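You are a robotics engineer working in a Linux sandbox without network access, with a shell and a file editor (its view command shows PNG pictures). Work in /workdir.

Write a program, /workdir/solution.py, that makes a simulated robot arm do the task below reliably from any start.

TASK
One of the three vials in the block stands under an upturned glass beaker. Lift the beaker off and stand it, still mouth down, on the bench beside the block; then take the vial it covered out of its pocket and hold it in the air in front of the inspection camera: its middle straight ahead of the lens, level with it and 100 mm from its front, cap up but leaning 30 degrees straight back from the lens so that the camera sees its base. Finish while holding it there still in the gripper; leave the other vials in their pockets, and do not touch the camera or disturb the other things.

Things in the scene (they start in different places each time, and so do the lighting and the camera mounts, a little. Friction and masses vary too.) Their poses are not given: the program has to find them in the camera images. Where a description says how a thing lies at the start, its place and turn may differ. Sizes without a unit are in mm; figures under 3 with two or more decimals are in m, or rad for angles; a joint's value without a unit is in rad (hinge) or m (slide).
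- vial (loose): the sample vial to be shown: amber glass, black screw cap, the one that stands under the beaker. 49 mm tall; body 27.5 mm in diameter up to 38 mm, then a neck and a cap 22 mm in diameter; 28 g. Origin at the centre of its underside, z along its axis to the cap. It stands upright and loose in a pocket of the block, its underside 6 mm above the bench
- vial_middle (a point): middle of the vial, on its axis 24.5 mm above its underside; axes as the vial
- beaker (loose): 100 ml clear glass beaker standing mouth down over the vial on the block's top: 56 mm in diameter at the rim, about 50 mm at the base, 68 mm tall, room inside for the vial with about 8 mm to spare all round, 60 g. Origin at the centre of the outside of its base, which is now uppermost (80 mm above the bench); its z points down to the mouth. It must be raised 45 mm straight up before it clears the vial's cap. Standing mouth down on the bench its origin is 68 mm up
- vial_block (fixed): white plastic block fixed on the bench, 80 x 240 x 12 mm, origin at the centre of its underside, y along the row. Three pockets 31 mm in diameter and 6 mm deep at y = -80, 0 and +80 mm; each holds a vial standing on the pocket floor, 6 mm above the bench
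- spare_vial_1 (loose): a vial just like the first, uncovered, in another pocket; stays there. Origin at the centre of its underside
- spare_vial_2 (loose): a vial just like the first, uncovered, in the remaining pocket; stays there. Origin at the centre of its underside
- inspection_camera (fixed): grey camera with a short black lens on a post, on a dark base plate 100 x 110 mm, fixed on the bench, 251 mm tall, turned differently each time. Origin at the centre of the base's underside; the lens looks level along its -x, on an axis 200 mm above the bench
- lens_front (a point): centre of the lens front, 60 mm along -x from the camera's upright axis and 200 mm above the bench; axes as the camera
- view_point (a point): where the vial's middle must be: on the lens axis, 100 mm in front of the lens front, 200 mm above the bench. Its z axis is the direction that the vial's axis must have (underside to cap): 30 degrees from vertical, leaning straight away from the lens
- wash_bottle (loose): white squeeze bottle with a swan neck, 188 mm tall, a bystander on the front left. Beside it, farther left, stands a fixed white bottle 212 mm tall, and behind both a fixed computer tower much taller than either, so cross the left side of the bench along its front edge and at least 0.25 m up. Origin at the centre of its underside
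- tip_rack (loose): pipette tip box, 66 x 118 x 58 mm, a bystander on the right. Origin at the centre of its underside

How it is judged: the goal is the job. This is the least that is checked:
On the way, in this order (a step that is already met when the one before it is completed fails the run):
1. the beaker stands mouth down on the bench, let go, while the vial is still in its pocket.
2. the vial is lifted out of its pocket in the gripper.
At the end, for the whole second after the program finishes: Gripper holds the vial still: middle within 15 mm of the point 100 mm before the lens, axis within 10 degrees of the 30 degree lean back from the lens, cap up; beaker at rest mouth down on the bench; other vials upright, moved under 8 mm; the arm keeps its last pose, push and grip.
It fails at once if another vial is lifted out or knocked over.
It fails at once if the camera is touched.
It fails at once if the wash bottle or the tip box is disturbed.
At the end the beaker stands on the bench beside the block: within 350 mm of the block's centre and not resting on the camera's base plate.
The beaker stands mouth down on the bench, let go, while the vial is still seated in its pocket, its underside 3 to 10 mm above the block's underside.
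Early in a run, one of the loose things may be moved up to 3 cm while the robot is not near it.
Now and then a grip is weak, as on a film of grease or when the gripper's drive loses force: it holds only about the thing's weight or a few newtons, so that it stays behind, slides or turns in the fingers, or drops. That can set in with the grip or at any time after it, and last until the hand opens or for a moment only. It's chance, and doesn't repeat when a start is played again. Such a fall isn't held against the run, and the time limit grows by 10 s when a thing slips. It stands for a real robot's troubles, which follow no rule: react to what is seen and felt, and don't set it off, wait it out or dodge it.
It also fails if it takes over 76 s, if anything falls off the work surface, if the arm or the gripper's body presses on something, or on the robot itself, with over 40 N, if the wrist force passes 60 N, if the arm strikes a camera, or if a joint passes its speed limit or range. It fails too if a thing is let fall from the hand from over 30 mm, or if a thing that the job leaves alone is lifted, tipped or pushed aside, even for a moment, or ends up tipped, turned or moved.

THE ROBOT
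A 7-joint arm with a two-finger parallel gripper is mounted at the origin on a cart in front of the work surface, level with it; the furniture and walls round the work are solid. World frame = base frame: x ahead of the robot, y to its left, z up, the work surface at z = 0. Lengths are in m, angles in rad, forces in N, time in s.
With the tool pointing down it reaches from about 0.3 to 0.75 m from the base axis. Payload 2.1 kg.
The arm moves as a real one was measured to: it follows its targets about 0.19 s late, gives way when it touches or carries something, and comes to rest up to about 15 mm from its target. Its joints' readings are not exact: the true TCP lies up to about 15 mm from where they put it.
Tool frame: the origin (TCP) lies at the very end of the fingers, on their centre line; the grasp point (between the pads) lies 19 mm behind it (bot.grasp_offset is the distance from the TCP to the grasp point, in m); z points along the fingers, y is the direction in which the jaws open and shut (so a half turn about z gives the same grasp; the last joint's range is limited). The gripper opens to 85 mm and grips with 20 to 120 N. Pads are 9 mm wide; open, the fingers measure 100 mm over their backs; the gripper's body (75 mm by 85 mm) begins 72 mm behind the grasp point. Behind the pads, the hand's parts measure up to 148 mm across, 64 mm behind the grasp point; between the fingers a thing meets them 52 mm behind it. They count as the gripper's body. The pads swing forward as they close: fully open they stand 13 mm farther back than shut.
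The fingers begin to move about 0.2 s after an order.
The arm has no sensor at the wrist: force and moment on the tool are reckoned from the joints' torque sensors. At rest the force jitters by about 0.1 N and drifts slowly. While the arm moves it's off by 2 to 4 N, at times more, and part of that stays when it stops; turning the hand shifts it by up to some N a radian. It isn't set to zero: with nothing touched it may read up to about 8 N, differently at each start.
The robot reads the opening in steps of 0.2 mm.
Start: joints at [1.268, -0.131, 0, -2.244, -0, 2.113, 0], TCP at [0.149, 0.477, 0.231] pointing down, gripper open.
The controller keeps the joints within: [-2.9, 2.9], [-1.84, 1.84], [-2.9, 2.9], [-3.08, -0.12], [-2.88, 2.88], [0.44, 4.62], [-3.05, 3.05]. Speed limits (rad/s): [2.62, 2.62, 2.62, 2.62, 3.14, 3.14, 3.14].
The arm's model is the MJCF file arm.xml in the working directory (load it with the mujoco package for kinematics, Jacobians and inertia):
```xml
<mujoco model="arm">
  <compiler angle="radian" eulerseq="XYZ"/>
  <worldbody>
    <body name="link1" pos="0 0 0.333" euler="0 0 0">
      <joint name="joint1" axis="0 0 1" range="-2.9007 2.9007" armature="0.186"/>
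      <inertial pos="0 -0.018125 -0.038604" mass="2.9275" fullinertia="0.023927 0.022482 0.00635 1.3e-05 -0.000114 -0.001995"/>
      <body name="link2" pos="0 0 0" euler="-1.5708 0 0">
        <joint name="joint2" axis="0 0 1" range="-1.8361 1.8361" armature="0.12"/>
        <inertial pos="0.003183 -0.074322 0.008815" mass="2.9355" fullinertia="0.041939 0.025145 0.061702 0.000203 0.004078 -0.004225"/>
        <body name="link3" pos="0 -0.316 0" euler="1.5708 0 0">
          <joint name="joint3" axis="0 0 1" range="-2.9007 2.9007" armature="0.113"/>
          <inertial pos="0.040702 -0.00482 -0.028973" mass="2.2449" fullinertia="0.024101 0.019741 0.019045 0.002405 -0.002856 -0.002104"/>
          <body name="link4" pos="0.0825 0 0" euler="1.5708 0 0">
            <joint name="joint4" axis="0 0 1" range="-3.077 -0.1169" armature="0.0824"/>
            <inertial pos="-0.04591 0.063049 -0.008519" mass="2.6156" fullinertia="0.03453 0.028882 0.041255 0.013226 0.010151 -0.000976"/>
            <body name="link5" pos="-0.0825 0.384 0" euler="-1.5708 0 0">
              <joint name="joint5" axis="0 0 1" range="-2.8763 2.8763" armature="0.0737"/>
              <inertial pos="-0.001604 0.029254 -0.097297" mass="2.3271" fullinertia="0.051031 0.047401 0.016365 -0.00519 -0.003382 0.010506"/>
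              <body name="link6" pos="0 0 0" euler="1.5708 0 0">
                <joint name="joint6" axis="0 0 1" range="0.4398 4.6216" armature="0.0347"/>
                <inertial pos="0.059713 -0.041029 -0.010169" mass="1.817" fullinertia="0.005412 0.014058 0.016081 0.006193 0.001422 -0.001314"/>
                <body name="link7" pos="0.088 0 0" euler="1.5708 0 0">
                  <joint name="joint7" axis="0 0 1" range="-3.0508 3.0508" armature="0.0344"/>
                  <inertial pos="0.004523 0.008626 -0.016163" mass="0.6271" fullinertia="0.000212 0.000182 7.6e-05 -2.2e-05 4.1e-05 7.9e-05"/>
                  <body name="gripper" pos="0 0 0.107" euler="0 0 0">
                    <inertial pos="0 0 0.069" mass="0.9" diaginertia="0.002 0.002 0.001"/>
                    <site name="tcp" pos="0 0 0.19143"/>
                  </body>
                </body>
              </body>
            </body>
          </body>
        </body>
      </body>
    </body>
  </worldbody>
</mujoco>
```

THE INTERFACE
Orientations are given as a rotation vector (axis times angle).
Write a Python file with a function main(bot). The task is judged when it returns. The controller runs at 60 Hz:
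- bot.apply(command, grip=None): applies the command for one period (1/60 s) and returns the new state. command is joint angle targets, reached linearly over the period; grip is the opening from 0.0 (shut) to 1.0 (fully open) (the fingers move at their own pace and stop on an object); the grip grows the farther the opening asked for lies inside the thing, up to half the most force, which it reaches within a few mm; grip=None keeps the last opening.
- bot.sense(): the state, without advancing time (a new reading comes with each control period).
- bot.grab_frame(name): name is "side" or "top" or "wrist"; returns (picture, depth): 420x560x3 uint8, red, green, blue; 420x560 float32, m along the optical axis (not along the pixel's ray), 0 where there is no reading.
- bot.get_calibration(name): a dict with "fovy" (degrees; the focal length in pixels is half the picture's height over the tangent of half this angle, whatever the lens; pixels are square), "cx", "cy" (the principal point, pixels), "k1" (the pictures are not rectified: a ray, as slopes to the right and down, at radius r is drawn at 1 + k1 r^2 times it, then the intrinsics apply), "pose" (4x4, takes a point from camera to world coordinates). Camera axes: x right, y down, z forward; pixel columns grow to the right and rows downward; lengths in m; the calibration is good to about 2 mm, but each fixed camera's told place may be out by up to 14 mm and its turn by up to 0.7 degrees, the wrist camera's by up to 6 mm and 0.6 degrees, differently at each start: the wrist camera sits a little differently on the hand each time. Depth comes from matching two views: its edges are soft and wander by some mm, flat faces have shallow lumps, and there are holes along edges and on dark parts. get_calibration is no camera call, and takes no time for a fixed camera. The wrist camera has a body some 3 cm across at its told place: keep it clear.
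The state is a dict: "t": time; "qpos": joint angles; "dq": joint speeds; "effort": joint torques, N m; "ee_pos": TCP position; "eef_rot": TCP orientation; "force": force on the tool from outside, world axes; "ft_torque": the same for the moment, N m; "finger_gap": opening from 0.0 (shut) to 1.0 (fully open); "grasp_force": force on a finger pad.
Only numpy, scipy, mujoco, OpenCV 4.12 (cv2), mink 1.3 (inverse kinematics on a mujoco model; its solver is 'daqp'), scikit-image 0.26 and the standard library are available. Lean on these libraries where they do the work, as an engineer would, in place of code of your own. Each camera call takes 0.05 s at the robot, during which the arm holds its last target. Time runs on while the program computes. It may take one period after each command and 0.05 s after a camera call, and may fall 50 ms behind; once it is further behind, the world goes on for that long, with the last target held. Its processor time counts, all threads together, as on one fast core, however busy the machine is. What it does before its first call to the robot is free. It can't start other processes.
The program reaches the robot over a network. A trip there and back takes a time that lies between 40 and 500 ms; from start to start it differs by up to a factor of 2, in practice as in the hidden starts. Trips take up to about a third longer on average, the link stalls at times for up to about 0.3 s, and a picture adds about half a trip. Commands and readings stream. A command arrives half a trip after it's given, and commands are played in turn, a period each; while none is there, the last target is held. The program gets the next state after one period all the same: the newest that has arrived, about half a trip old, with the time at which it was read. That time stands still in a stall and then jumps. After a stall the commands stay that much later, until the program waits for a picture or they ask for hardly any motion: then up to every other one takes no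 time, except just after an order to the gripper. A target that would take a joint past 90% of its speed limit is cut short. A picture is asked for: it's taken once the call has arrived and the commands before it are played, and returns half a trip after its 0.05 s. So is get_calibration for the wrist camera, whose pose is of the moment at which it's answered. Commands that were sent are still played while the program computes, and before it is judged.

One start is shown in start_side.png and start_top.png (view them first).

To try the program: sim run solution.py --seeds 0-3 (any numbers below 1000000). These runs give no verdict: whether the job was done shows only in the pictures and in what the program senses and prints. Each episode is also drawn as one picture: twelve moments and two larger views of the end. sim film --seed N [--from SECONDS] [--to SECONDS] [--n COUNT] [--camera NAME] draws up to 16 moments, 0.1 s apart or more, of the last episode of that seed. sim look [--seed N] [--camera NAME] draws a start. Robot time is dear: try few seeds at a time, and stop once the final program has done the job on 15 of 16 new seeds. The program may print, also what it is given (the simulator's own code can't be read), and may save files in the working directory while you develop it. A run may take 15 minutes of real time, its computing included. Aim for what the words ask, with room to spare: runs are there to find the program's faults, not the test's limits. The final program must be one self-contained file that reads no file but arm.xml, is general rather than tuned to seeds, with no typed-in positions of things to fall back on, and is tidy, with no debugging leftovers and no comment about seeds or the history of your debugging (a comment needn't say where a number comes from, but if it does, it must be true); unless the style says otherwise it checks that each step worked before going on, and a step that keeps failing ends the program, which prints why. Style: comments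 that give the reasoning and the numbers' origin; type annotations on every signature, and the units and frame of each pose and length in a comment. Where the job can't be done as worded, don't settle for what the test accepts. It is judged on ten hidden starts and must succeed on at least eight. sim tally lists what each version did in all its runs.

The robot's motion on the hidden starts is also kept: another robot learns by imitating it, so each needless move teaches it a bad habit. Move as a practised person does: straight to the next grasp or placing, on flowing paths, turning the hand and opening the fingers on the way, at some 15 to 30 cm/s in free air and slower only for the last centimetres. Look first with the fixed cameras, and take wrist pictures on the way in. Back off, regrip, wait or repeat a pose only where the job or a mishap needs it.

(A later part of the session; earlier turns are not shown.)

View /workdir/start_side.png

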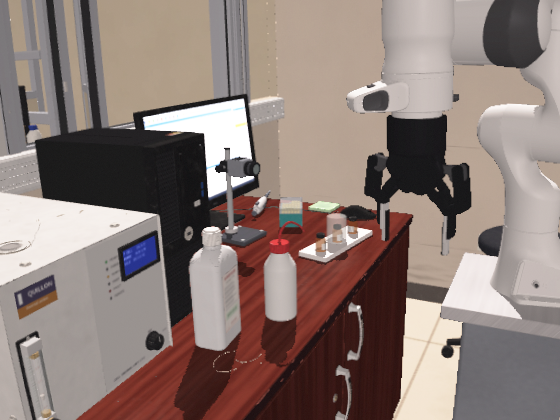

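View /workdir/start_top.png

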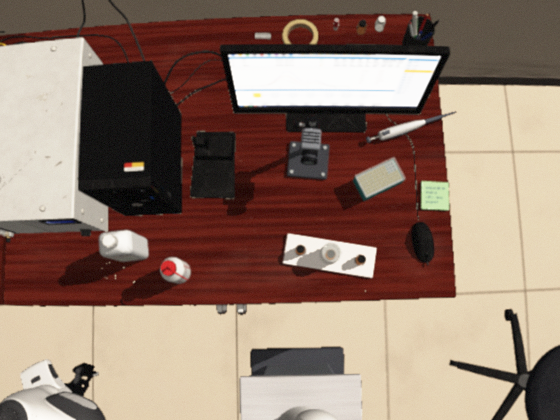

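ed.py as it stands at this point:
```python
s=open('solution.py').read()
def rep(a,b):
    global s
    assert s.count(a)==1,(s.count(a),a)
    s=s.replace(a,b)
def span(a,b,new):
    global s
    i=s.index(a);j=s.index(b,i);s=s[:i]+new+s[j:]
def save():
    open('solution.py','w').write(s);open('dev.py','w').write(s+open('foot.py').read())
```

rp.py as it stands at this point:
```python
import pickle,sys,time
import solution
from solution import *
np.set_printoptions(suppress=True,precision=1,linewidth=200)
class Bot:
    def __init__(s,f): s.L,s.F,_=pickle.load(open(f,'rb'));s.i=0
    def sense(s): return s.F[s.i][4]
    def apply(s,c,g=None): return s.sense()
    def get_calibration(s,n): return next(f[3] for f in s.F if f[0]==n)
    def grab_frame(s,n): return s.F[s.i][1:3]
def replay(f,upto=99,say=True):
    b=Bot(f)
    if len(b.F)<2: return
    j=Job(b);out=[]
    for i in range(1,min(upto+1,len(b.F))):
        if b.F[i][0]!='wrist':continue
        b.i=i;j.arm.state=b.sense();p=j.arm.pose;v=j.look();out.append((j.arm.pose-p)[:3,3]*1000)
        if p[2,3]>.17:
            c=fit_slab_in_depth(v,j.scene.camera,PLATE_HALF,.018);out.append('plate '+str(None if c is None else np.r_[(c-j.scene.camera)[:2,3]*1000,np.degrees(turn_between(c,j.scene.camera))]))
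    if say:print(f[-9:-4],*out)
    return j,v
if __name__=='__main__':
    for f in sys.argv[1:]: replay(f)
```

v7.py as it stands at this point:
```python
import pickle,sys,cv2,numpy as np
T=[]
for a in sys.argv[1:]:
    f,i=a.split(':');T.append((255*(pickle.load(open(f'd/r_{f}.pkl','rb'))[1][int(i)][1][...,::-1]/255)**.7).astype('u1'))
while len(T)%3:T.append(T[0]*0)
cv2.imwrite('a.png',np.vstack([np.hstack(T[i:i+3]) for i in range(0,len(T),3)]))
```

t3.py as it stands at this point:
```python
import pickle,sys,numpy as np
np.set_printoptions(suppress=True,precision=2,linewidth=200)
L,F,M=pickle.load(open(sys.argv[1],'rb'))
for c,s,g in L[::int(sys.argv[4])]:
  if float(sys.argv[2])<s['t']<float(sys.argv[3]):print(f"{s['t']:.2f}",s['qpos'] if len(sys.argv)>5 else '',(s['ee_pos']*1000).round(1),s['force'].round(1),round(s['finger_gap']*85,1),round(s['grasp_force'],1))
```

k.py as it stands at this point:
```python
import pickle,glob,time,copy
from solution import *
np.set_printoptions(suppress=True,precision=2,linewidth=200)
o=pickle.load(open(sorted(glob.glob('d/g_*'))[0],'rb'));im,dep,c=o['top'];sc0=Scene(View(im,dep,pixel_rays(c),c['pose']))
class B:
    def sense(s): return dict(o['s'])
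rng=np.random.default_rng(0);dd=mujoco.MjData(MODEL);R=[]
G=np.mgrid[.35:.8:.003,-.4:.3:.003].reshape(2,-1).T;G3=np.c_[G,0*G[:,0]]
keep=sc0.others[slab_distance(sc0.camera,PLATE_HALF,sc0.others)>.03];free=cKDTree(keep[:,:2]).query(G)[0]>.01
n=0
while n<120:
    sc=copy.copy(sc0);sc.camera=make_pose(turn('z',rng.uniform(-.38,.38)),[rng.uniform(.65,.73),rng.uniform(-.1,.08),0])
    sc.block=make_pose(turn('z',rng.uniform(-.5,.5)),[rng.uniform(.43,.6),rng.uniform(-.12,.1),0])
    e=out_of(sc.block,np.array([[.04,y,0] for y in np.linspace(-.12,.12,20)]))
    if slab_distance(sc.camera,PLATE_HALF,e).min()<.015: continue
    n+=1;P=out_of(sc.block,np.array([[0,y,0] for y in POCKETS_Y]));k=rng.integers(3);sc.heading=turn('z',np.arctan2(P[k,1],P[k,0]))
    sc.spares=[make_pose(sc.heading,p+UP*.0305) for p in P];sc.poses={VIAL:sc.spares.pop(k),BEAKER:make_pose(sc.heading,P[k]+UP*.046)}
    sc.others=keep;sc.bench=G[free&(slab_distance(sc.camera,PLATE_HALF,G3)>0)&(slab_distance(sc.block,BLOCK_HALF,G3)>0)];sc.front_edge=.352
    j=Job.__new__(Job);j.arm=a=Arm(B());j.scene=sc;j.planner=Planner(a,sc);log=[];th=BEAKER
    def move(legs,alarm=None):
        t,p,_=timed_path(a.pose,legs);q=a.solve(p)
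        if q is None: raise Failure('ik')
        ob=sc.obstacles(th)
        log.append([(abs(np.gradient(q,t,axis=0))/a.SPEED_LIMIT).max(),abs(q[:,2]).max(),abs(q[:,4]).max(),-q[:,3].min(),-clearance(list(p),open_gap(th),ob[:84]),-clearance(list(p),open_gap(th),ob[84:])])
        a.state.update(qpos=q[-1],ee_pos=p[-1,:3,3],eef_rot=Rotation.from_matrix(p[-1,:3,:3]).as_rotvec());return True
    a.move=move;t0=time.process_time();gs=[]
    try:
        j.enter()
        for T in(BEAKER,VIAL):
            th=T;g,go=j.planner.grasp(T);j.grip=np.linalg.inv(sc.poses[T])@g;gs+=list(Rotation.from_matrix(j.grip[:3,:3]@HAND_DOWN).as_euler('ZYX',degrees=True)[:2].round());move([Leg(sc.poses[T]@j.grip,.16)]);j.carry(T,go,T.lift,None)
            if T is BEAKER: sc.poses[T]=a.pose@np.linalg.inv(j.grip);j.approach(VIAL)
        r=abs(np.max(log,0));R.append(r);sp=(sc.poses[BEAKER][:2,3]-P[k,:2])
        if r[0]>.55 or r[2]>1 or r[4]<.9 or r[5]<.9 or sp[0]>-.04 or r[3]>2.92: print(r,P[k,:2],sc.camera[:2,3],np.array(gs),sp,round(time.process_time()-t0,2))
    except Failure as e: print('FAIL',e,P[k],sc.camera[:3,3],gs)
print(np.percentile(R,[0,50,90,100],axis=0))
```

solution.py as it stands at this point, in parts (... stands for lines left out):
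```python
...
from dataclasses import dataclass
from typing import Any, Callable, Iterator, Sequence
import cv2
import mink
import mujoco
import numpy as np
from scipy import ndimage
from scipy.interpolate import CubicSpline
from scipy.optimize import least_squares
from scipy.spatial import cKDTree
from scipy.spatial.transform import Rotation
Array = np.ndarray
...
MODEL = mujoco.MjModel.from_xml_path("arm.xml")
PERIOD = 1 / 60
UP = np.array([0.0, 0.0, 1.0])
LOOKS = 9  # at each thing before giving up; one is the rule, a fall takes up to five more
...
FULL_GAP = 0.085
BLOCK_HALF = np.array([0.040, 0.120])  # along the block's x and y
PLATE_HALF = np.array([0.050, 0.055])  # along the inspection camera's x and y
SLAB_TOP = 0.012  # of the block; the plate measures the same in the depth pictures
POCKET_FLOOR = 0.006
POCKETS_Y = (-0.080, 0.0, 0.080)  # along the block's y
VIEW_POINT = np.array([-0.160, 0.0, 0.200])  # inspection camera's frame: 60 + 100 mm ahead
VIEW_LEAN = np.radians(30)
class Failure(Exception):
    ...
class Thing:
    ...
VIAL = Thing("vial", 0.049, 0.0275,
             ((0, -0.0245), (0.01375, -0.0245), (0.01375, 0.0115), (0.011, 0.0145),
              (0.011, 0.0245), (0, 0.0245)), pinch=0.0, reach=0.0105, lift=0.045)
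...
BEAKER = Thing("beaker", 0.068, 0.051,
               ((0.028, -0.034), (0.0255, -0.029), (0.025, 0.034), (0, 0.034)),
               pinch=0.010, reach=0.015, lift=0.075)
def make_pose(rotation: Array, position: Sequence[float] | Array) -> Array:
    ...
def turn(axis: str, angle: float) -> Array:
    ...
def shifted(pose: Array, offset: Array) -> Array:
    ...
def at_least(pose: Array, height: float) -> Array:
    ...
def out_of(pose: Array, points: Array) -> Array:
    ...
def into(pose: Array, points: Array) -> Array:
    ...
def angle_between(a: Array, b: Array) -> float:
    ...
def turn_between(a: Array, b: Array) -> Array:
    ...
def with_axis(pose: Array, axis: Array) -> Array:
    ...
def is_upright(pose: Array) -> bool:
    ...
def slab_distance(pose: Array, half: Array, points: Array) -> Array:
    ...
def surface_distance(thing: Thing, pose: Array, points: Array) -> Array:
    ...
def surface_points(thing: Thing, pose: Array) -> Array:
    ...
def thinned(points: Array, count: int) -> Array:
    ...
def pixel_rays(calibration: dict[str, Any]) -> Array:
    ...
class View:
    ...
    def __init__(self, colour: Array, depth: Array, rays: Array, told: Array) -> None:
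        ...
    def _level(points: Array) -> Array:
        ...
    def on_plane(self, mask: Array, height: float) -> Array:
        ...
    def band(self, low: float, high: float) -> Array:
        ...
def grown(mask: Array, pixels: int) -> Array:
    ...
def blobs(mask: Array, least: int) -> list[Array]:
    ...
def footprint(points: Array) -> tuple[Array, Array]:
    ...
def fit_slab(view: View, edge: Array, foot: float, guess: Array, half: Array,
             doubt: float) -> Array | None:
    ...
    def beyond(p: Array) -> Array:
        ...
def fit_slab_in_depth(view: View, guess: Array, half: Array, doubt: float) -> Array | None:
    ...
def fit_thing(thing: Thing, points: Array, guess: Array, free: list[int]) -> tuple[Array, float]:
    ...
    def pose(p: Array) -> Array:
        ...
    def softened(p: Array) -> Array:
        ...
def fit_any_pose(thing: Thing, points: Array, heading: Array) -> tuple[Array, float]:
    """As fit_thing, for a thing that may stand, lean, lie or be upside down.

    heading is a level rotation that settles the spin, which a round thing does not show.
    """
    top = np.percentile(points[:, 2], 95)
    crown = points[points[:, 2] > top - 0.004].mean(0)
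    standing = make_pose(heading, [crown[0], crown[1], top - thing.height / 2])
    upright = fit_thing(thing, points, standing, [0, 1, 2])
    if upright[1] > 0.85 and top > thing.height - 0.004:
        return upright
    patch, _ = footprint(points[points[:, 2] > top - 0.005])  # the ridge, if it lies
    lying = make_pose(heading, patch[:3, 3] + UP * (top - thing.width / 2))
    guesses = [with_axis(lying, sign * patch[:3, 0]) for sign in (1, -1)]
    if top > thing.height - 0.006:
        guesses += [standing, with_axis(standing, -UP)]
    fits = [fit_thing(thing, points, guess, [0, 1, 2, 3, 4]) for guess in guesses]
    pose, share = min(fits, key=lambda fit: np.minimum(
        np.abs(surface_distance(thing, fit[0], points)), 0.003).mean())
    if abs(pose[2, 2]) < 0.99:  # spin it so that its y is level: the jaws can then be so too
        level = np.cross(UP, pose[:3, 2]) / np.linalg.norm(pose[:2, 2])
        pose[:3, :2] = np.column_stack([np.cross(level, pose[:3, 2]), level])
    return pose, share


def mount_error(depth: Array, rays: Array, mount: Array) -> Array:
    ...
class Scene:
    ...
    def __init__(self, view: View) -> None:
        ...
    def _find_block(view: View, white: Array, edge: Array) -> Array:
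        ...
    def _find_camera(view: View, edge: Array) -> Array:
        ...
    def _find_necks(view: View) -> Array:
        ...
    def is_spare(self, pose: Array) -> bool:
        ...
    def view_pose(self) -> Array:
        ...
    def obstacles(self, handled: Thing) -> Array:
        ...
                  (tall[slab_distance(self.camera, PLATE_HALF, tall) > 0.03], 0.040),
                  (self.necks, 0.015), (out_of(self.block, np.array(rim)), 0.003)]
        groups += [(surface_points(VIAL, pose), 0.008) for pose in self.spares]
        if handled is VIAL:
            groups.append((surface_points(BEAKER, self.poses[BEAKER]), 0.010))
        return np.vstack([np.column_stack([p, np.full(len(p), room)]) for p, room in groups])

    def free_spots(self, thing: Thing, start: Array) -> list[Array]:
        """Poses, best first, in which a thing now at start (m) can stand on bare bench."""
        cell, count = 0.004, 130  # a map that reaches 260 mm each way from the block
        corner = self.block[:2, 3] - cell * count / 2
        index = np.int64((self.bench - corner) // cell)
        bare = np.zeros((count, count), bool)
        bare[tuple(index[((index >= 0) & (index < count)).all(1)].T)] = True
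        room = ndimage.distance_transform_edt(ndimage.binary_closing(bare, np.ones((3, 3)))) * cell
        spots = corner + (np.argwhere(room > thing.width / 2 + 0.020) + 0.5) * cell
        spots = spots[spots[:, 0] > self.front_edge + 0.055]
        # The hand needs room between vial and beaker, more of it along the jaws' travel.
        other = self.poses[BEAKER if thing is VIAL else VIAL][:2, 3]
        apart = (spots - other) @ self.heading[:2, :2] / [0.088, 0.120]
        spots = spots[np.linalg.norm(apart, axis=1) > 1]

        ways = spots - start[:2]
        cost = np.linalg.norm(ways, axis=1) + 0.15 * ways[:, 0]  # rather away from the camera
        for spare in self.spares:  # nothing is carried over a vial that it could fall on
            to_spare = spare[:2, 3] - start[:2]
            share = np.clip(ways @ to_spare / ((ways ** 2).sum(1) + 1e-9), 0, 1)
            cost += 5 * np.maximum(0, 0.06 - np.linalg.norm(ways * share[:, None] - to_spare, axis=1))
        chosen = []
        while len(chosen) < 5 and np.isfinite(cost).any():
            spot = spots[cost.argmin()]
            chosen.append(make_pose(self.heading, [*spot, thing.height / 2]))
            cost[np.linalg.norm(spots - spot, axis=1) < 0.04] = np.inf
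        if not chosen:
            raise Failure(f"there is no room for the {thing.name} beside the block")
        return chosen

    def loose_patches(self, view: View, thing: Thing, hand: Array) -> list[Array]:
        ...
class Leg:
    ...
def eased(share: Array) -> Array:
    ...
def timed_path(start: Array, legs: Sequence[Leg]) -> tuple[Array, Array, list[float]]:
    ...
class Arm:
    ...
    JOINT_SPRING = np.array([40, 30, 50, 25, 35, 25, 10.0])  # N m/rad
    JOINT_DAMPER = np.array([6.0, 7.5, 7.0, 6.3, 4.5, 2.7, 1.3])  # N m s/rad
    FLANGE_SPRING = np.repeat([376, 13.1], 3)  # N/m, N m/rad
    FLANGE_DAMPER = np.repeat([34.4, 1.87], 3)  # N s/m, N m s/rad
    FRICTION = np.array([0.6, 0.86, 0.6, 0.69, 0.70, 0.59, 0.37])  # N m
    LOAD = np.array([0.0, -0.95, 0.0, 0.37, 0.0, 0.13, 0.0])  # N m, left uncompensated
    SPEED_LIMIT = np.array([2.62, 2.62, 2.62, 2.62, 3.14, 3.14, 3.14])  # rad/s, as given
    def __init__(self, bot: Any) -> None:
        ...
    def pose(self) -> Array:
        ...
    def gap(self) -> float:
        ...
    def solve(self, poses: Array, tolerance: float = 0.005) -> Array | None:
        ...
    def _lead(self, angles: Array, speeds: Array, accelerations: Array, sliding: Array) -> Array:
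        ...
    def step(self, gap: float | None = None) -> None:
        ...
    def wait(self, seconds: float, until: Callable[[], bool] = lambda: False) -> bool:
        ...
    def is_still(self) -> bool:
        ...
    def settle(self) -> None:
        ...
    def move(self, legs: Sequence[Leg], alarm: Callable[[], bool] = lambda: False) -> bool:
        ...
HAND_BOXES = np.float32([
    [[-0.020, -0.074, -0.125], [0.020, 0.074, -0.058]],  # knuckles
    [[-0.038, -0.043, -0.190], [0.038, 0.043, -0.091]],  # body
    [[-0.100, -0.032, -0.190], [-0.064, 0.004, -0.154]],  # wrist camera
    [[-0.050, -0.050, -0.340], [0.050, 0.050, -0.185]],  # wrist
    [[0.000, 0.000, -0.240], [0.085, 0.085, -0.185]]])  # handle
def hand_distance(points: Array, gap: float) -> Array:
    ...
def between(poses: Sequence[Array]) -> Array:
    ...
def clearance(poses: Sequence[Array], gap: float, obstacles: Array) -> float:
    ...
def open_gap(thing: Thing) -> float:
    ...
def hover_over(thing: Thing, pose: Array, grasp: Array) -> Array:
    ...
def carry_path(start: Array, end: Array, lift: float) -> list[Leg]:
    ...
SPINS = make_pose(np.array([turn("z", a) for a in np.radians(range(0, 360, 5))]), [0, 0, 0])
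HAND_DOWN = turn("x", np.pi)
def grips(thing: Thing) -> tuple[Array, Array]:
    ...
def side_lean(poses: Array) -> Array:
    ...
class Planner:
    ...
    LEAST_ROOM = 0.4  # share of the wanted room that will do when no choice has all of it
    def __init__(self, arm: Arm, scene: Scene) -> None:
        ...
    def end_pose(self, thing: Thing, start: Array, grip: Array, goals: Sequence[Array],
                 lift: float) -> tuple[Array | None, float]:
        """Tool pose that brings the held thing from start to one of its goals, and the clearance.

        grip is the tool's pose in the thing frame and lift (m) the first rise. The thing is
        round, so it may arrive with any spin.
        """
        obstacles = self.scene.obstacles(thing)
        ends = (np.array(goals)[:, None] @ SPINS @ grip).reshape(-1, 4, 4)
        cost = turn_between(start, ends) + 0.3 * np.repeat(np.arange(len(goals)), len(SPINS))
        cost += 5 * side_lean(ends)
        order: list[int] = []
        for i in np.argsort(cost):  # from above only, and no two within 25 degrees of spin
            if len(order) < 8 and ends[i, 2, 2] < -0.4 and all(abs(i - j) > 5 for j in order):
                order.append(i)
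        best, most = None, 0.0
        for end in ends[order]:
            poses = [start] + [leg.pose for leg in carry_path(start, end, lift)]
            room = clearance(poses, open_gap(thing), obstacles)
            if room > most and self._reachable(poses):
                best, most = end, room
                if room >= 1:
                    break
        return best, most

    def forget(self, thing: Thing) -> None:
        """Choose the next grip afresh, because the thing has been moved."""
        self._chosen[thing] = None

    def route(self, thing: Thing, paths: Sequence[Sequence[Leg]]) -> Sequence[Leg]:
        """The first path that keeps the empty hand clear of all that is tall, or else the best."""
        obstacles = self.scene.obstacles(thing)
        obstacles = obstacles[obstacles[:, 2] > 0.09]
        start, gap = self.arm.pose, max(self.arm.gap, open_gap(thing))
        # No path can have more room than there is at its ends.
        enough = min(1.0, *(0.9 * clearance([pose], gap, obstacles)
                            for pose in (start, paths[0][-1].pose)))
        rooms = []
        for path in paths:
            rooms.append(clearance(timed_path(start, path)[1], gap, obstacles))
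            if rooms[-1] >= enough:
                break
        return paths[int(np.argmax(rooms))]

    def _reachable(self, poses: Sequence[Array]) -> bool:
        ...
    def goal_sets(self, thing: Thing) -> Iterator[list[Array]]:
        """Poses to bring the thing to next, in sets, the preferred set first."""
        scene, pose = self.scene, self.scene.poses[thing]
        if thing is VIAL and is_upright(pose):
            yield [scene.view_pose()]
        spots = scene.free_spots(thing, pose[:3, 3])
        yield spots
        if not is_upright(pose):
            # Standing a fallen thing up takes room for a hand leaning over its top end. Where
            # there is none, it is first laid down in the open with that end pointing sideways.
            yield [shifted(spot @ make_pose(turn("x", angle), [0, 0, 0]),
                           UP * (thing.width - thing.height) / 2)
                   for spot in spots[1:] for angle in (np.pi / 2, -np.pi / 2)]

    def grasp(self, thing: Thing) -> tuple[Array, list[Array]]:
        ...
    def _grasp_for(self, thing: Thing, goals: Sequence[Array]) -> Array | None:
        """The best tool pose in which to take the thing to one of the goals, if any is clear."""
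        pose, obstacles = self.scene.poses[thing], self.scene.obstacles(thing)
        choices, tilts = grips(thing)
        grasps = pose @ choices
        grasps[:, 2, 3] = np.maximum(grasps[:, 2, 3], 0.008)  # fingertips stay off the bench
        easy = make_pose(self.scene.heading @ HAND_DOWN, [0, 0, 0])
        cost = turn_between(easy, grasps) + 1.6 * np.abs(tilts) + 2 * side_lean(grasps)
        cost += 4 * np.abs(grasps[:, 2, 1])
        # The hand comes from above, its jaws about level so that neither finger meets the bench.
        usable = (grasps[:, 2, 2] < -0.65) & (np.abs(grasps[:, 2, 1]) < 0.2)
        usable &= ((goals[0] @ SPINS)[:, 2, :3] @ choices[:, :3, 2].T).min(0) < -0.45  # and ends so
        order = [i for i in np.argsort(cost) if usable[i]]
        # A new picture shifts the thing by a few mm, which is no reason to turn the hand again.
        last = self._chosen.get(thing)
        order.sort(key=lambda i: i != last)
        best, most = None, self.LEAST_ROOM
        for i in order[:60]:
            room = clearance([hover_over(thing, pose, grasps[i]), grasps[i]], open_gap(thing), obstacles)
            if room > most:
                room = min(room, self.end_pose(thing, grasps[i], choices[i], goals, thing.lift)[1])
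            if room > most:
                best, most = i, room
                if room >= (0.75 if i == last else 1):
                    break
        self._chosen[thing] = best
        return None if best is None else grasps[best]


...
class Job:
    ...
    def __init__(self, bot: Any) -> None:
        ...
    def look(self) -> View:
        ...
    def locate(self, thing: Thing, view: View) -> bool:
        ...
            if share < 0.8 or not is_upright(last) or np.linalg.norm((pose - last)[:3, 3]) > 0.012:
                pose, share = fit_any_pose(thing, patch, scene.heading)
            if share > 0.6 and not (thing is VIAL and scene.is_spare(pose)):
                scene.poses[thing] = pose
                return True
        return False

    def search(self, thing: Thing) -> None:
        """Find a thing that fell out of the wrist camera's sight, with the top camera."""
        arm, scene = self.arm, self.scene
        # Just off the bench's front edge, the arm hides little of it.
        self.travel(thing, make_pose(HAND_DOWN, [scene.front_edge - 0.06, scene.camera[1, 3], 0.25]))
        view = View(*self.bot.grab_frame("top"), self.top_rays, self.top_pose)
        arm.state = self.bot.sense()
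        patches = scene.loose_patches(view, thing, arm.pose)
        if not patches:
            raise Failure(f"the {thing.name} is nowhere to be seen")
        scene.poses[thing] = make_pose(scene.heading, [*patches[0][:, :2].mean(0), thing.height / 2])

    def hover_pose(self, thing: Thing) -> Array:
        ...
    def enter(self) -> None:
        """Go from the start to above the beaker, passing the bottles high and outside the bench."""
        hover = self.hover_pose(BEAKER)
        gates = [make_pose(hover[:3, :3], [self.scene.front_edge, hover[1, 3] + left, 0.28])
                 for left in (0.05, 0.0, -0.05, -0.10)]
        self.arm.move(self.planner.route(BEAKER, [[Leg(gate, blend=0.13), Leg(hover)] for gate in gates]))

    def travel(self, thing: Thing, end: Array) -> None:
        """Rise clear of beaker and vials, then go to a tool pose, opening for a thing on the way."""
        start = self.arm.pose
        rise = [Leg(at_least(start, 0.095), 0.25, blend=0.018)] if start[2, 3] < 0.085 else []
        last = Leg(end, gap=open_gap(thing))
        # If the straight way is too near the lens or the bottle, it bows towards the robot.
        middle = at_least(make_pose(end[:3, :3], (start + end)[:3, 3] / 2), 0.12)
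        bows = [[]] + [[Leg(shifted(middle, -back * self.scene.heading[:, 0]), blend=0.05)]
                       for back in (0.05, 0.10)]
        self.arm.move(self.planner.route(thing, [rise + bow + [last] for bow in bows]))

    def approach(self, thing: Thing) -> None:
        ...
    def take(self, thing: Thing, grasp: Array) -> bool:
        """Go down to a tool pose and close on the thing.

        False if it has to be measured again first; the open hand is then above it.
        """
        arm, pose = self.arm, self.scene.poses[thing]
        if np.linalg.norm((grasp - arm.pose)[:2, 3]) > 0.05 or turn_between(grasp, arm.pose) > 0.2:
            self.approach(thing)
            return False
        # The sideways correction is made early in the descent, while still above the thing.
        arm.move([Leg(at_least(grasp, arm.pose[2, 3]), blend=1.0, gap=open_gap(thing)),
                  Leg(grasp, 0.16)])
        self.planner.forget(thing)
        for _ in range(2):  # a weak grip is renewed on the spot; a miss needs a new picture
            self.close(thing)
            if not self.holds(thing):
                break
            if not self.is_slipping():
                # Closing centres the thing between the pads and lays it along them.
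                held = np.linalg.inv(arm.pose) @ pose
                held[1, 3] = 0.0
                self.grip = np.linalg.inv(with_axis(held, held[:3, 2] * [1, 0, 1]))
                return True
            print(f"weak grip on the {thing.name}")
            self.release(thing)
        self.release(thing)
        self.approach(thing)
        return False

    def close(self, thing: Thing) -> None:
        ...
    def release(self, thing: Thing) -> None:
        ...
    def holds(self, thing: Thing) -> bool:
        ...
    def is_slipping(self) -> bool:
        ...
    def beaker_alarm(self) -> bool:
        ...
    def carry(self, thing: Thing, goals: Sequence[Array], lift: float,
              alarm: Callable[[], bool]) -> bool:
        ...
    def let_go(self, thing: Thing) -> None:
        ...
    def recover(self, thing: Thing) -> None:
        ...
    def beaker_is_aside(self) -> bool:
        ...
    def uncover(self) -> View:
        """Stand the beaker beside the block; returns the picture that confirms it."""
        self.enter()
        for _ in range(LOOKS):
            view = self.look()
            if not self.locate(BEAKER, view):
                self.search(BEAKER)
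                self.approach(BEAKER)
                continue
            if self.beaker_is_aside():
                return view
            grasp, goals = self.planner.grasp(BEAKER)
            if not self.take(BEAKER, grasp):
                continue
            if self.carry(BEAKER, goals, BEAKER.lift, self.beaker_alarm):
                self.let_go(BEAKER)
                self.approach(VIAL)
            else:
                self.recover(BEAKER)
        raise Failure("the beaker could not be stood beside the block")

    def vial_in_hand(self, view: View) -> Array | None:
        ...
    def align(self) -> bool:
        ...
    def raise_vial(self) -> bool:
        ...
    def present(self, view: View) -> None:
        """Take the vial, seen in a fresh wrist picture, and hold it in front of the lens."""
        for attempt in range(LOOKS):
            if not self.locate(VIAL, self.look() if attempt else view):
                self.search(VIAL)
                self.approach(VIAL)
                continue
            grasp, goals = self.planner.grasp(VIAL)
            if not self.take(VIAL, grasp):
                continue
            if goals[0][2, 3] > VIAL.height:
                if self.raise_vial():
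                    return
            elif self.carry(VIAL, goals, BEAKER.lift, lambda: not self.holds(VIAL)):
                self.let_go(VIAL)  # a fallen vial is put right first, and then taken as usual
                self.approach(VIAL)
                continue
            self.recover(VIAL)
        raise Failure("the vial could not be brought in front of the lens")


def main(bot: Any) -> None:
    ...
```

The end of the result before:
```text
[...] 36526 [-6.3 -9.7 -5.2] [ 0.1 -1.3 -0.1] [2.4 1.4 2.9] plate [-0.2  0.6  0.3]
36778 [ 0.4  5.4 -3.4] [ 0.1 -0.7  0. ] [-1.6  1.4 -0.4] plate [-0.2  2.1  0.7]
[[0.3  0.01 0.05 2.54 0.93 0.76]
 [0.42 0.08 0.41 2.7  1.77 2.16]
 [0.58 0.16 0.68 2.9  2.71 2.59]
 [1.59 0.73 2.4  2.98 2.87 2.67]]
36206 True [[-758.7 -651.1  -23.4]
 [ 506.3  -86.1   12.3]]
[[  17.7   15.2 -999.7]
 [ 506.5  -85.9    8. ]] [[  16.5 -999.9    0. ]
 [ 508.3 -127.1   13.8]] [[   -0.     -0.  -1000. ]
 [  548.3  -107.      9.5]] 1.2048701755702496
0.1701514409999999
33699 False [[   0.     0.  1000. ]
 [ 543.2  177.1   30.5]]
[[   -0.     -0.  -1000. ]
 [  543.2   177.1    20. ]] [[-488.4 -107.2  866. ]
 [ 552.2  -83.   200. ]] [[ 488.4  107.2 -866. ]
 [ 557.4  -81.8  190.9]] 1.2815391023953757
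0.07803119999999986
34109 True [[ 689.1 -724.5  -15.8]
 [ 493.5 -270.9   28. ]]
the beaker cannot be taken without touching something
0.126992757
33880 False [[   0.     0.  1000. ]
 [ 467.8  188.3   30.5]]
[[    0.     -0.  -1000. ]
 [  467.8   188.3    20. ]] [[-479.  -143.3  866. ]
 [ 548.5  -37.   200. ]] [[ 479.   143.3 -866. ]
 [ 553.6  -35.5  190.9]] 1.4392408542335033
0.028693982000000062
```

```bash
cd /workdir; cat > e6.py <<'E'
from ed import *
span("        hover = self.hover_pose(BEAKER)\n        gates","    def travel(",'''        # Until the first wrist picture the map may be some 20 mm further out, so the hand stops
        # a little short if the lens or the bottle is near.
        obstacles = self.scene.tall_obstacles() + [0, 0, 0, 0.020]
        above = self.hover_pose(BEAKER)
        stops = [shifted(above, np.array([x, y, 0])) for x, y in
                 ((0, 0), (-0.02, 0), (0, -0.02), (-0.015, -0.015), (-0.015, 0.015))]
        hover = max(stops, key=lambda stop: min(1.0, clearance([stop], FULL_GAP, obstacles)))
        gates = [make_pose(hover[:3, :3], [self.scene.front_edge, hover[1, 3] + left, 0.28])
                 for left in (0.05, 0.0, -0.05, -0.10)]
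        paths = [[Leg(gate, blend=0.13), Leg(hover)] for gate in gates]
        self.arm.move(self.planner.route(paths, obstacles))

''')
rep("self.planner.route(thing, [rise + bow + [last] for bow in bows]))","self.planner.route([rise + bow + [last] for bow in bows],\n                                         self.scene.tall_obstacles()))")
span("    def route(self","        # No path can",'''    def route(self, paths: Sequence[Sequence[Leg]], obstacles: Array) -> Sequence[Leg]:
        """The first of some paths to one pose that keeps the empty hand clear, or else the best."""
        start, gap = self.arm.pose, self.arm.gap
''')
rep("    def free_spots(",'''    def tall_obstacles(self) -> Array:
        """Those of the obstacles that a hand above the beaker's height can meet."""
        obstacles = self.obstacles(BEAKER)
        return obstacles[obstacles[:, 2] > 0.09]

    def free_spots(''')
rep("""            if not self.locate(BEAKER, view):
""","""            # A beaker that was set down may be out of the picture; bare bench there means it is gone.
            bare = view.points[view.band(-0.004, 0.004)][:, :2] - self.scene.poses[BEAKER][:2, 3]
            gone = (np.abs(bare).max(1) < 0.012).sum() > 50
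            if not self.locate(BEAKER, view) and (gone or not self.beaker_is_aside()):
""")
rep("[:2, 3]) > 0.05 or turn_between","[:2, 3]) > 0.07 or turn_between")
save()
E
python e6.py; cat > t6.py <<'E'
from rp import *
for i in (3,4):
  j,v=replay('keep/r_33699.pkl',i,False);j.scene.poses[BEAKER]=make_pose(np.eye(3),[.4725,.1186,.034])
  for p in j.scene.loose_patches(v,VIAL,j.arm.pose): q,s=fit_any_pose(VIAL,p,j.scene.heading);print(i,len(p),p.mean(0)*1000,q[:3,2:].T.ravel()*1000,s)
E
python t6.py
(cat solution.py; echo "WHICH='is_slipping';COND=lambda a,l:a.pose[2,3]>.10"; cat drop.py foot.py) > devv.py
sim run devv.py --seeds 12-15 | grep -v "release err"
```

```text
3 648 [666.3 156.7  21.7] [-948.2 -202.4 -245.   671.6  154.3   11.1] 0.8364197530864198
4 2139 [677.3 154.1  23.1] [-968.7 -247.6  -19.9  678.6  155.8   12.1] 0.9607843137254902
seed 12: ran (60.49 s, 1.52 s of it while the program computed)
  peaks (forces smoothed over 0.04 s; joint_speed as a share of its limit): {'wrist_N': 8.91, 'joint_speed': 0.53}
  printed:
     3.2 look err [1.7 0.2 1.4] 0.3deg gap 85.1 F 0 pics 2
         locate beaker True [467.  190.9  46. ] [  0.   0. 100.]
     5.0 close err [ 1.9 -0.   1.5] 0.3deg gap 49.6 F 65 pics 2
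     9.1 look err [ 0.8 -0.2  0.2] 0.2deg gap 49.5 F 0 pics 3
         locate beaker True [561.2 188.   34. ] [  0.   0. 100.]
         locate vial True [468.3 188.9  30.5] [  0.   0. 100.]
     10.8 close err [1.2 0.2 1.4] 0.3deg gap 23.5 F 60 pics 3
    FORCED DROP [470.7 187.3 102.6]
     10.8-12.3 move aborted 0.029959016393442624 0.0 [502.4 102.4 144.7]
    the vial slipped
     14.3 look err [ 1.2 -1.2  0.5] 0.2deg gap 49.5 F 0 pics 4
         locate vial False [468.3 188.9  30.5] [  0.   0. 100.]
     19.1 look err [-0.1 -1.1  0.1] 0.2deg gap 49.5 F 0 pics 6
         locate vial True [619.6 124.6  12.5] [-35.4  93.5  -2.1]
     21.0 look err [-0.6 -1.  -0.2] 0.2deg gap 49.5 F 0 pics 7
         locate vial True [620.9 123.4  12.2] [-34.7  93.8  -2.4]
     22.9 close err [ 0.  -0.5  0.7] 0.2deg gap 23.1 F 52 pics 7
     27.2 look err [ 0.4 -1.2  0.3] 0.1deg gap 49.5 F 0 pics 8
         locate vial True [536.5  84.8  12.4] [-35.4  93.5  -2.2]
     32.8 look err [-0.2 -0.7  0.1] 0.2deg gap 49.5 F 0 pics 9
         locate vial True [535.7  86.2  12.3] [-36.6  93.   -1.4]
     34.7 close err [ 0.9 -0.7  1.2] 0.2deg gap 22.6 F 62 pics 9
     43.2 look err [ 0.3 -1.1  0.2] 0.1deg gap 49.5 F 0 pics 10
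         locate vial True [514.4  50.9  12.7] [-36.   93.3   0. ]
     45.1 close err [1.1 0.1 0.9] 0.3deg gap 23.3 F 54 pics 10
     53.5 look err [ 1.1 -0.7  0.7] 0.2deg gap 49.5 F 0 pics 11
         locate vial True [526.6  50.2  24.5] [  0.   0. 100.]
     55.4 look err [-0.4 -0.6  0. ] 0.3deg gap 49.5 F 0 pics 12
         locate vial True [526.6  49.   24.5] [  0.   0. 100.]
     57.2 close err [ 0.7 -0.5  0.8] 0.2deg gap 23.3 F 60 pics 12
     59.0 look err [ 0.2  0.1 -0.4] 0.2deg gap 23.3 F 60 pics 13
     59.0 vial_in_hand err [ 0.2  0.1 -0.4] 0.2deg gap 23.3 F 60 pics 13 [-3.3  0.  -8.8] [   0.1    0.  -100. ] [-0.9  0.  -9.7] [  -0.1    0.  -100. ]
    vial 3.9 mm and 0.2 degrees from its place
    d/r_33880.pkl
seed 13: ran (16.61 s, 0.36 s of it while the program computed)
  peaks (forces smoothed over 0.04 s; joint_speed as a share of its limit): {'wrist_N': 9.63, 'joint_speed': 0.54}
  printed:
     3.9 look err [ 0.9 -0.2  0.6] 0.2deg gap 85.1 F 0 pics 2
         locate beaker True [477.6   6.   46. ] [  0.   0. 100.]
     5.5 close err [ 1.9 -0.2  1.1] 0.2deg gap 50.3 F 55 pics 2
     9.9 look err [ 0.8 -0.7  0.2] 0.2deg gap 49.5 F 0 pics 3
         locate beaker True [423. -84.  34.] [  0.   0. 100.]
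         locate vial True [479.3   7.9  30.5] [  0.   0. 100.]
     11.6 close err [ 2.  -0.5  1.3] 0.3deg gap 23.1 F 60 pics 3
    FORCED DROP [483.8   5.2 107.6]
     11.6-13.1 move aborted 0.03149976580796253 0.0 [542.2 -40.8 192.4]
    the vial slipped
     15.2 look err [ 0.8 -1.1  0.5] 0.1deg gap 49.5 F 0 pics 4
         locate vial True [525.8 -82.8  11.4] [37.5 90.7 19. ]
    Stopped: the vial cannot be taken without touching something
    d/r_36206.pkl
seed 14: ran (28.74 s, 1.0 s of it while the program computed)
  peaks (forces smoothed over 0.04 s; joint_speed as a share of its limit): {'wrist_N': 8.79, 'joint_speed': 0.4}
  printed:
     3.6 look err [ 0.2 -0.4  0.3] 0.1deg gap 85.1 F 0 pics 2
         locate beaker True [546.3 179.5  46. ] [  0.   0. 100.]
     5.3 close err [ 1.4 -0.3  1. ] 0.2deg gap 50.3 F 55 pics 2
     9.4 look err [ 1.2 -1.6  0.4] 0.2deg gap 49.5 F 0 pics 3
         locate beaker True [472.6 118.4  34. ] [  0.   0. 100.]
         locate vial True [545.2 176.8  30.5] [  0.   0. 100.]
     11.1 close err [ 1.2 -1.   0.8] 0.1deg gap 23.3 F 56 pics 3
    FORCED DROP [547.2 173.8 105. ]
     11.1-12.5 move aborted 0.029616627634660424 0.0 [551.1  89.8 139.8]
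    the vial slipped
     14.5 look err [ 1.1 -1.7  0.4] 0.2deg gap 49.5 F 0 pics 4
         locate vial True [583.7 168.2  24.5] [94.8 32.  -0.9]
     16.1 look err [ 0.2 -1.1  0.1] 0.2deg gap 49.5 F 0 pics 5
         locate vial True [583.3 168.1  24.4] [94.4 32.9 -1.4]
     18.0 close err [ 1.  -0.4  1. ] 0.2deg gap 23.1 F 60 pics 5
     27.2 look err [ 1.3 -0.6 -1.8] 0.1deg gap 49.5 F 0 pics 6
         locate vial True [606.6 121.2  12.4] [ 18.5 -98.3   1. ]
    Stopped: the vial cannot be taken without touching something
    d/r_33699.pkl
seed 15: ran (22.99 s, 0.38 s of it while the program computed)
  peaks (forces smoothed over 0.04 s; joint_speed as a share of its limit): {'wrist_N': 12.1, 'joint_speed': 0.4}
  printed:
     4.2 look err [ 0.6 -0.2  0.5] 0.1deg gap 85.1 F 0 pics 2
         locate beaker True [499.2   8.5  46. ] [  0.   0. 100.]
     6.0 close err [ 1.9 -0.5  1.4] 0.3deg gap 50.0 F 65 pics 2
     10.5 look err [ 1.  -0.8  0.5] 0.2deg gap 49.5 F 0 pics 3
         locate beaker True [414.3  15.   34. ] [  0.   0. 100.]
         locate vial True [502.3   9.2  30.5] [  0.   0. 100.]
     12.3 close err [ 1.4 -0.6  1.2] 0.2deg gap 23.5 F 61 pics 3
     12.3-12.9 move aborted 0.025679156908665107 15.372454977299128 [504.    8.9  24.8]
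    the vial slipped
     16.0 look err [ 0.4 -1.  -0. ] 0.2deg gap 49.5 F 0 pics 4
         locate vial True [503.2   7.5  30.5] [  0.   0. 100.]
     17.7 close err [1.4 2.  1.3] 0.2deg gap 23.5 F 60 pics 4
    FORCED DROP [506.2   6.7 103.8]
     17.7-19.2 move aborted 0.03184215456674473 0.0 [557.9 -82.4 191.2]
    the vial slipped
     21.5 look err [ 0.8 -0.9  0.4] 0.2deg gap 49.5 F 0 pics 5
         locate vial True [ 579.5 -178.6   12.5] [-65.7 -75.4  -1.4]
    Stopped: the vial cannot be taken without touching something
    d/r_34632.pkl
seed 12 drawn, picture: /workdir/pics/film_32_12.png
seed 13 drawn, picture: /workdir/pics/film_32_13.png
seed 14 drawn, picture: /workdir/pics/film_32_14.png
seed 15 drawn, picture: /workdir/pics/film_32_15.png
4 run
```

```bash
cd /workdir; mkdir -p keep2; cp d/r_{33880,36206,33699,34632}.pkl keep2; python v7.py 33880:8 33880:9 36206:3 33699:4 33699:5 34632:4
```

View /workdir/a.png

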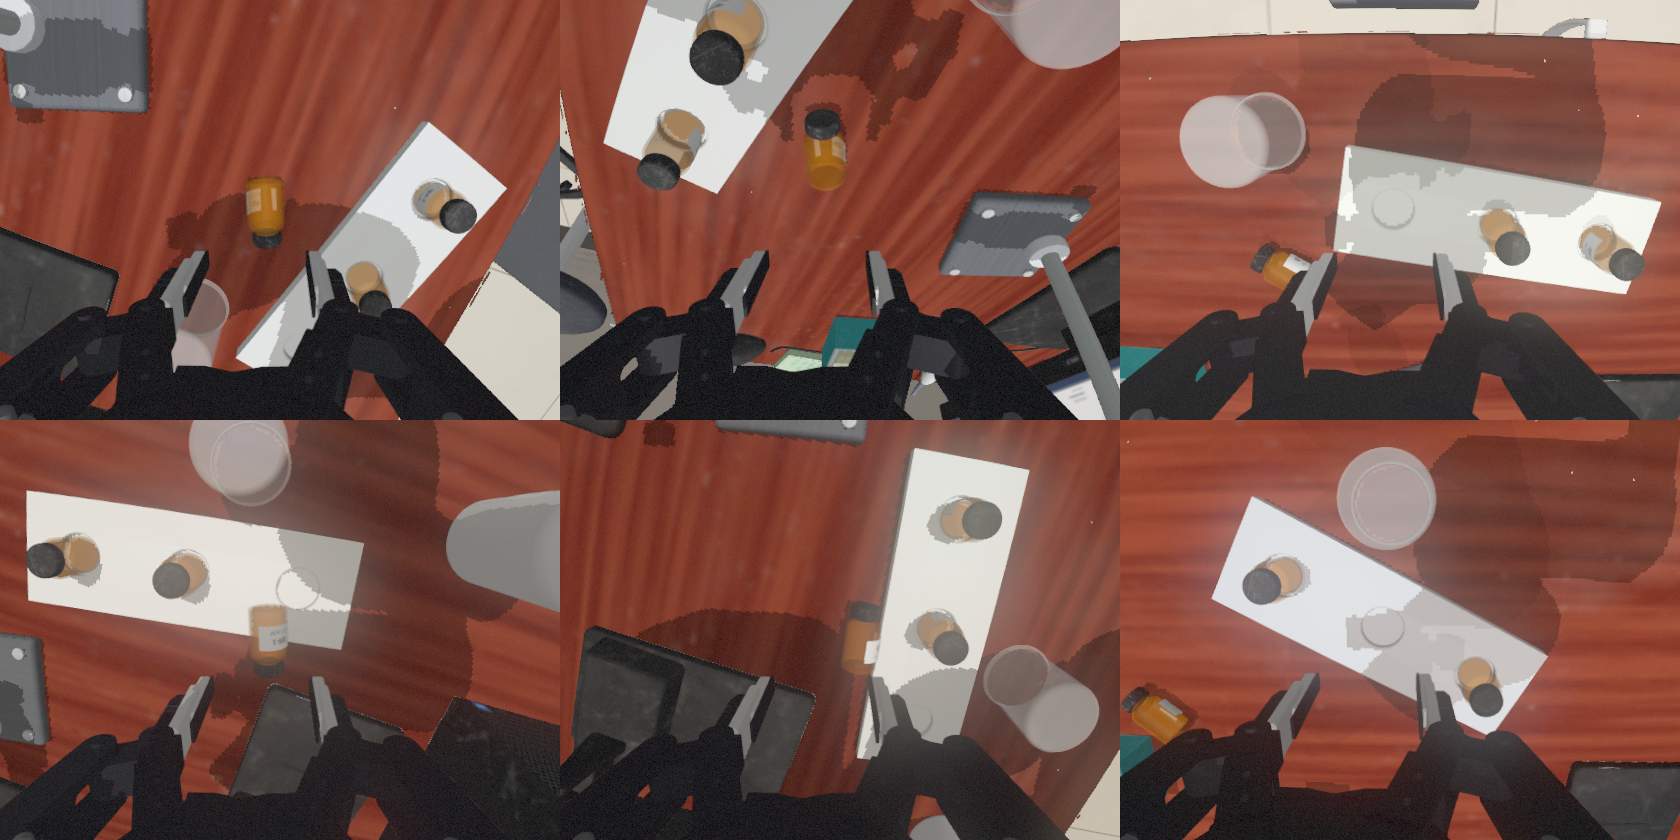

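```bash
cd /workdir; python t3.py keep2/r_33880.pkl 34.5 43.3 22; sim film --seed 12 --from 37 --to 42.5 --n 12 --camera wrist
```

```text
34.51  [544.   71.   12.4] [1.2 1.  1. ] 43.7 0.0
34.88  [544.2  71.   13. ] [1.3 0.7 0. ] 22.6 59.6
35.25  [544.4  70.7  42.1] [ 1.9 -0.2 -2.2] 22.6 59.6
35.61  [534.5  58.9  86.7] [ 3.2  3.8 -0.3] 22.6 59.6
35.98  [518.7  36.8  68.2] [0.6 1.3 1.5] 22.6 59.6
36.33  [520.3  37.2  19.1] [ 1.2  3.  -0.5] 22.6 59.6
36.71  [520.3  37.2  13.3] [1.3 2.  0.7] 22.6 59.6
37.13  [520.3  37.2  13.3] [1.4 2.2 1.3] 49.3 0.0
37.51  [520.4  37.2  13.5] [1.3 1.7 0. ] 49.5 0.0
37.88  [519.7  36.9  70.2] [ 1.3  1.3 -2.5] 49.5 0.0
38.24  [518.6  36.7  97.7] [ 1.   1.2 -2.6] 49.5 0.0
38.61  [519.2  36.2  97.4] [ 0.9  1.5 -2.2] 49.5 0.0
38.98  [519.3  36.   97.3] [0.6 1.2 0.1] 49.5 0.0
39.35  [519.3  35.4  96.9] [1.5 2.3 0.5] 49.5 0.0
39.71  [519.5  34.9  96.7] [ 1.5  3.6 -0. ] 49.5 0.0
40.07  [519.8  34.6  96.6] [ 1.1  3.1 -0.7] 49.5 0.0
40.44  [519.6  34.3  96.5] [ 1.   2.1 -1.6] 49.5 0.0
40.81  [519.5  33.8  96.2] [ 1.7  4.  -0.9] 49.5 0.0
41.17  [519.5  33.7  95.4] [ 2.   3.6 -0.3] 49.5 0.0
41.52  [519.7  32.9  94.7] [ 1.3  3.5 -0.3] 49.5 0.0
41.91  [519.8  32.7  93.9] [1.2 2.8 0.5] 49.5 0.0
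42.27  [519.8  32.6  93.4] [0.3 2.8 0.1] 49.5 0.0
42.63  [519.8  32.5  93.3] [0.2 2.  1. ] 49.5 0.0
picture: /workdir/pics/part_0_12.png
```

```bash
cd /workdir; cat > e7.py <<'E'
from ed import *
rep("        for spare in self.spares:  # nothing","""        if not is_upright(self.poses[thing]):  # it takes a leaning hand, and it may roll
            cost -= 3 * np.minimum(room[tuple(np.int64((spots - corner) // cell).T)], 0.09)
        for spare in self.spares:  # nothing""")
rep("for spot in spots[1:] for angle","for spot in spots[:3] for angle")
rep("len(order) < 8 and","len(order) < 12 and")
rep("""        grasps[:, 2, 3] = np.maximum(grasps[:, 2, 3], 0.008)  # fingertips stay off the bench
""","""        # The fingertips stay off the bench, and off the block if the thing lies against it.
        by_block = slab_distance(self.scene.block, BLOCK_HALF, pose[:3, 3]) < 0.04
        grasps[:, 2, 3] = np.maximum(grasps[:, 2, 3], SLAB_TOP + 0.002 if by_block else 0.008)
""")
rep('''    def search(self''','''    def find(self, thing: Thing, view: View) -> bool:
        """As locate, but a thing that has fallen aside, perhaps half hidden, gets a closer look."""
        if not self.locate(thing, view):
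            return False
        pose = self.scene.poses[thing]
        if is_upright(pose) or np.linalg.norm((pose - self.arm.pose)[:2, 3]) < 0.05:
            return True
        self.survey(thing)
        return self.locate(thing, self.look())

    def survey(self, thing: Thing) -> None:
        """Go as nearly above a fallen thing as is clear, the hand pointing down."""
        scene = self.scene
        above = make_pose(scene.heading @ HAND_DOWN, [*scene.poses[thing][:2, 3], 0.12])
        stops = [shifted(above, -back * scene.heading[:, 0]) for back in (0, 0.03, 0.06, 0.09, 0.12)]
        self.travel(thing, max(stops, key=lambda stop: min(
            1.0, clearance([stop], FULL_GAP, scene.tall_obstacles()))))

    def search(self''')
rep("thing.height / 2])\n\n    def hover_pose","thing.height / 2])\n        self.survey(thing)\n\n    def hover_pose")
rep("Find a thing that fell out of the wrist camera's sight, with the top camera.","Find with the top camera a thing that the wrist camera has lost, and go above it.")
rep("self.search(BEAKER)\n                self.approach(BEAKER)\n","self.search(BEAKER)\n")
rep("self.search(VIAL)\n                self.approach(VIAL)\n","self.search(VIAL)\n")
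rep("not self.locate(BEAKER, view)","not self.find(BEAKER, view)");rep("not self.locate(VIAL, self","not self.find(VIAL, self")
save()
E
python e7.py; python - <<'E'
s=open('k.py').read()
i=s.index("        r=abs(np.max(log,0))")
s=s[:i].replace("n<120","n<50")+'''        home=sc.poses[VIAL]
        while 1:
            p=np.r_[(home[:2,3]+sc.view_pose()[:2,3])/2+rng.normal(0,.05,2),.0125];d=slab_distance(sc.block,BLOCK_HALF,p)
            if p[0]>.38 and not 0<d<.016 and slab_distance(sc.camera,PLATE_HALF,p)>.02 and min(np.linalg.norm(p[:2]-x[:2,3]) for x in sc.spares)>.04 and np.linalg.norm(p[:2]-sc.poses[BEAKER][:2,3])>.05:break
        p[2]+=.012*(d<0);sc.poses[VIAL]=make_pose(turn('z',rng.uniform(0,6.3))@turn('y',np.pi/2),p);j.survey(VIAL);seq=''
        for _ in range(4):
            j.planner.forget(VIAL);j.approach(VIAL);g,go=j.planner.grasp(VIAL);j.grip=np.linalg.inv(sc.poses[VIAL])@g;move([Leg(g)]);j.carry(VIAL,go,.075,None);sc.poses[VIAL]=a.pose@np.linalg.inv(j.grip)
            seq+='V' if go[0][2,3]>.1 else 'S' if is_upright(go[0]) else 'L'
            if seq[-1]=='V':break
        print(seq,abs(np.max(log,0))[4:],end=' | ')
    except Failure as e: print('FAIL',str(e)[:22],end=' | ')
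'''
open('k2.py','w').write(s)
E
OPENBLAS_NUM_THREADS=1 python k2.py
```

```text
FAIL the vial cannot be tak | LLLL [0.47 0.45] | LLLL [1.01 0.63] | FAIL the vial cannot be tak | LSV [1.07 1.  ] | LLLL [0.71 1.39] | LSV [1.17 1.02] | FAIL the vial cannot be tak | FAIL the vial cannot be tak | FAIL the vial cannot be tak | SV [1.12 0.6 ] | FAIL the vial cannot be tak | FAIL the vial cannot be tak | SV [1.04 1.16] | FAIL ik | FAIL the vial cannot be tak | FAIL the vial cannot be tak | FAIL the vial cannot be tak | LLLL [0.78 1.21] | LSV [1.19 0.45] | FAIL the vial cannot be tak | FAIL the vial cannot be tak | FAIL there is no clear way  | FAIL the vial cannot be tak | FAIL ik | FAIL the vial cannot be tak | FAIL the vial cannot be tak | LLLL [0.78 0.45] | SV [1.22 1.19] | LSV [1.12 1.13] | FAIL the vial cannot be tak | LLLL [1.39 0.68] | FAIL ik | FAIL the vial cannot be tak | FAIL the vial cannot be tak | SV [1.1  1.22] | FAIL there is no clear way  | LSV [0.47 1.15] | FAIL the vial cannot be tak | FAIL the vial cannot be tak | FAIL the vial cannot be tak | LLLL [0.31 0.45] | FAIL the vial cannot be tak | FAIL the vial cannot be tak | SV [0.57 0.51] | FAIL the vial cannot be tak | LLLL [1.17 0.45] | FAIL the vial cannot be tak | LSV [1.28 0.67] | FAIL the vial cannot be tak |
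```

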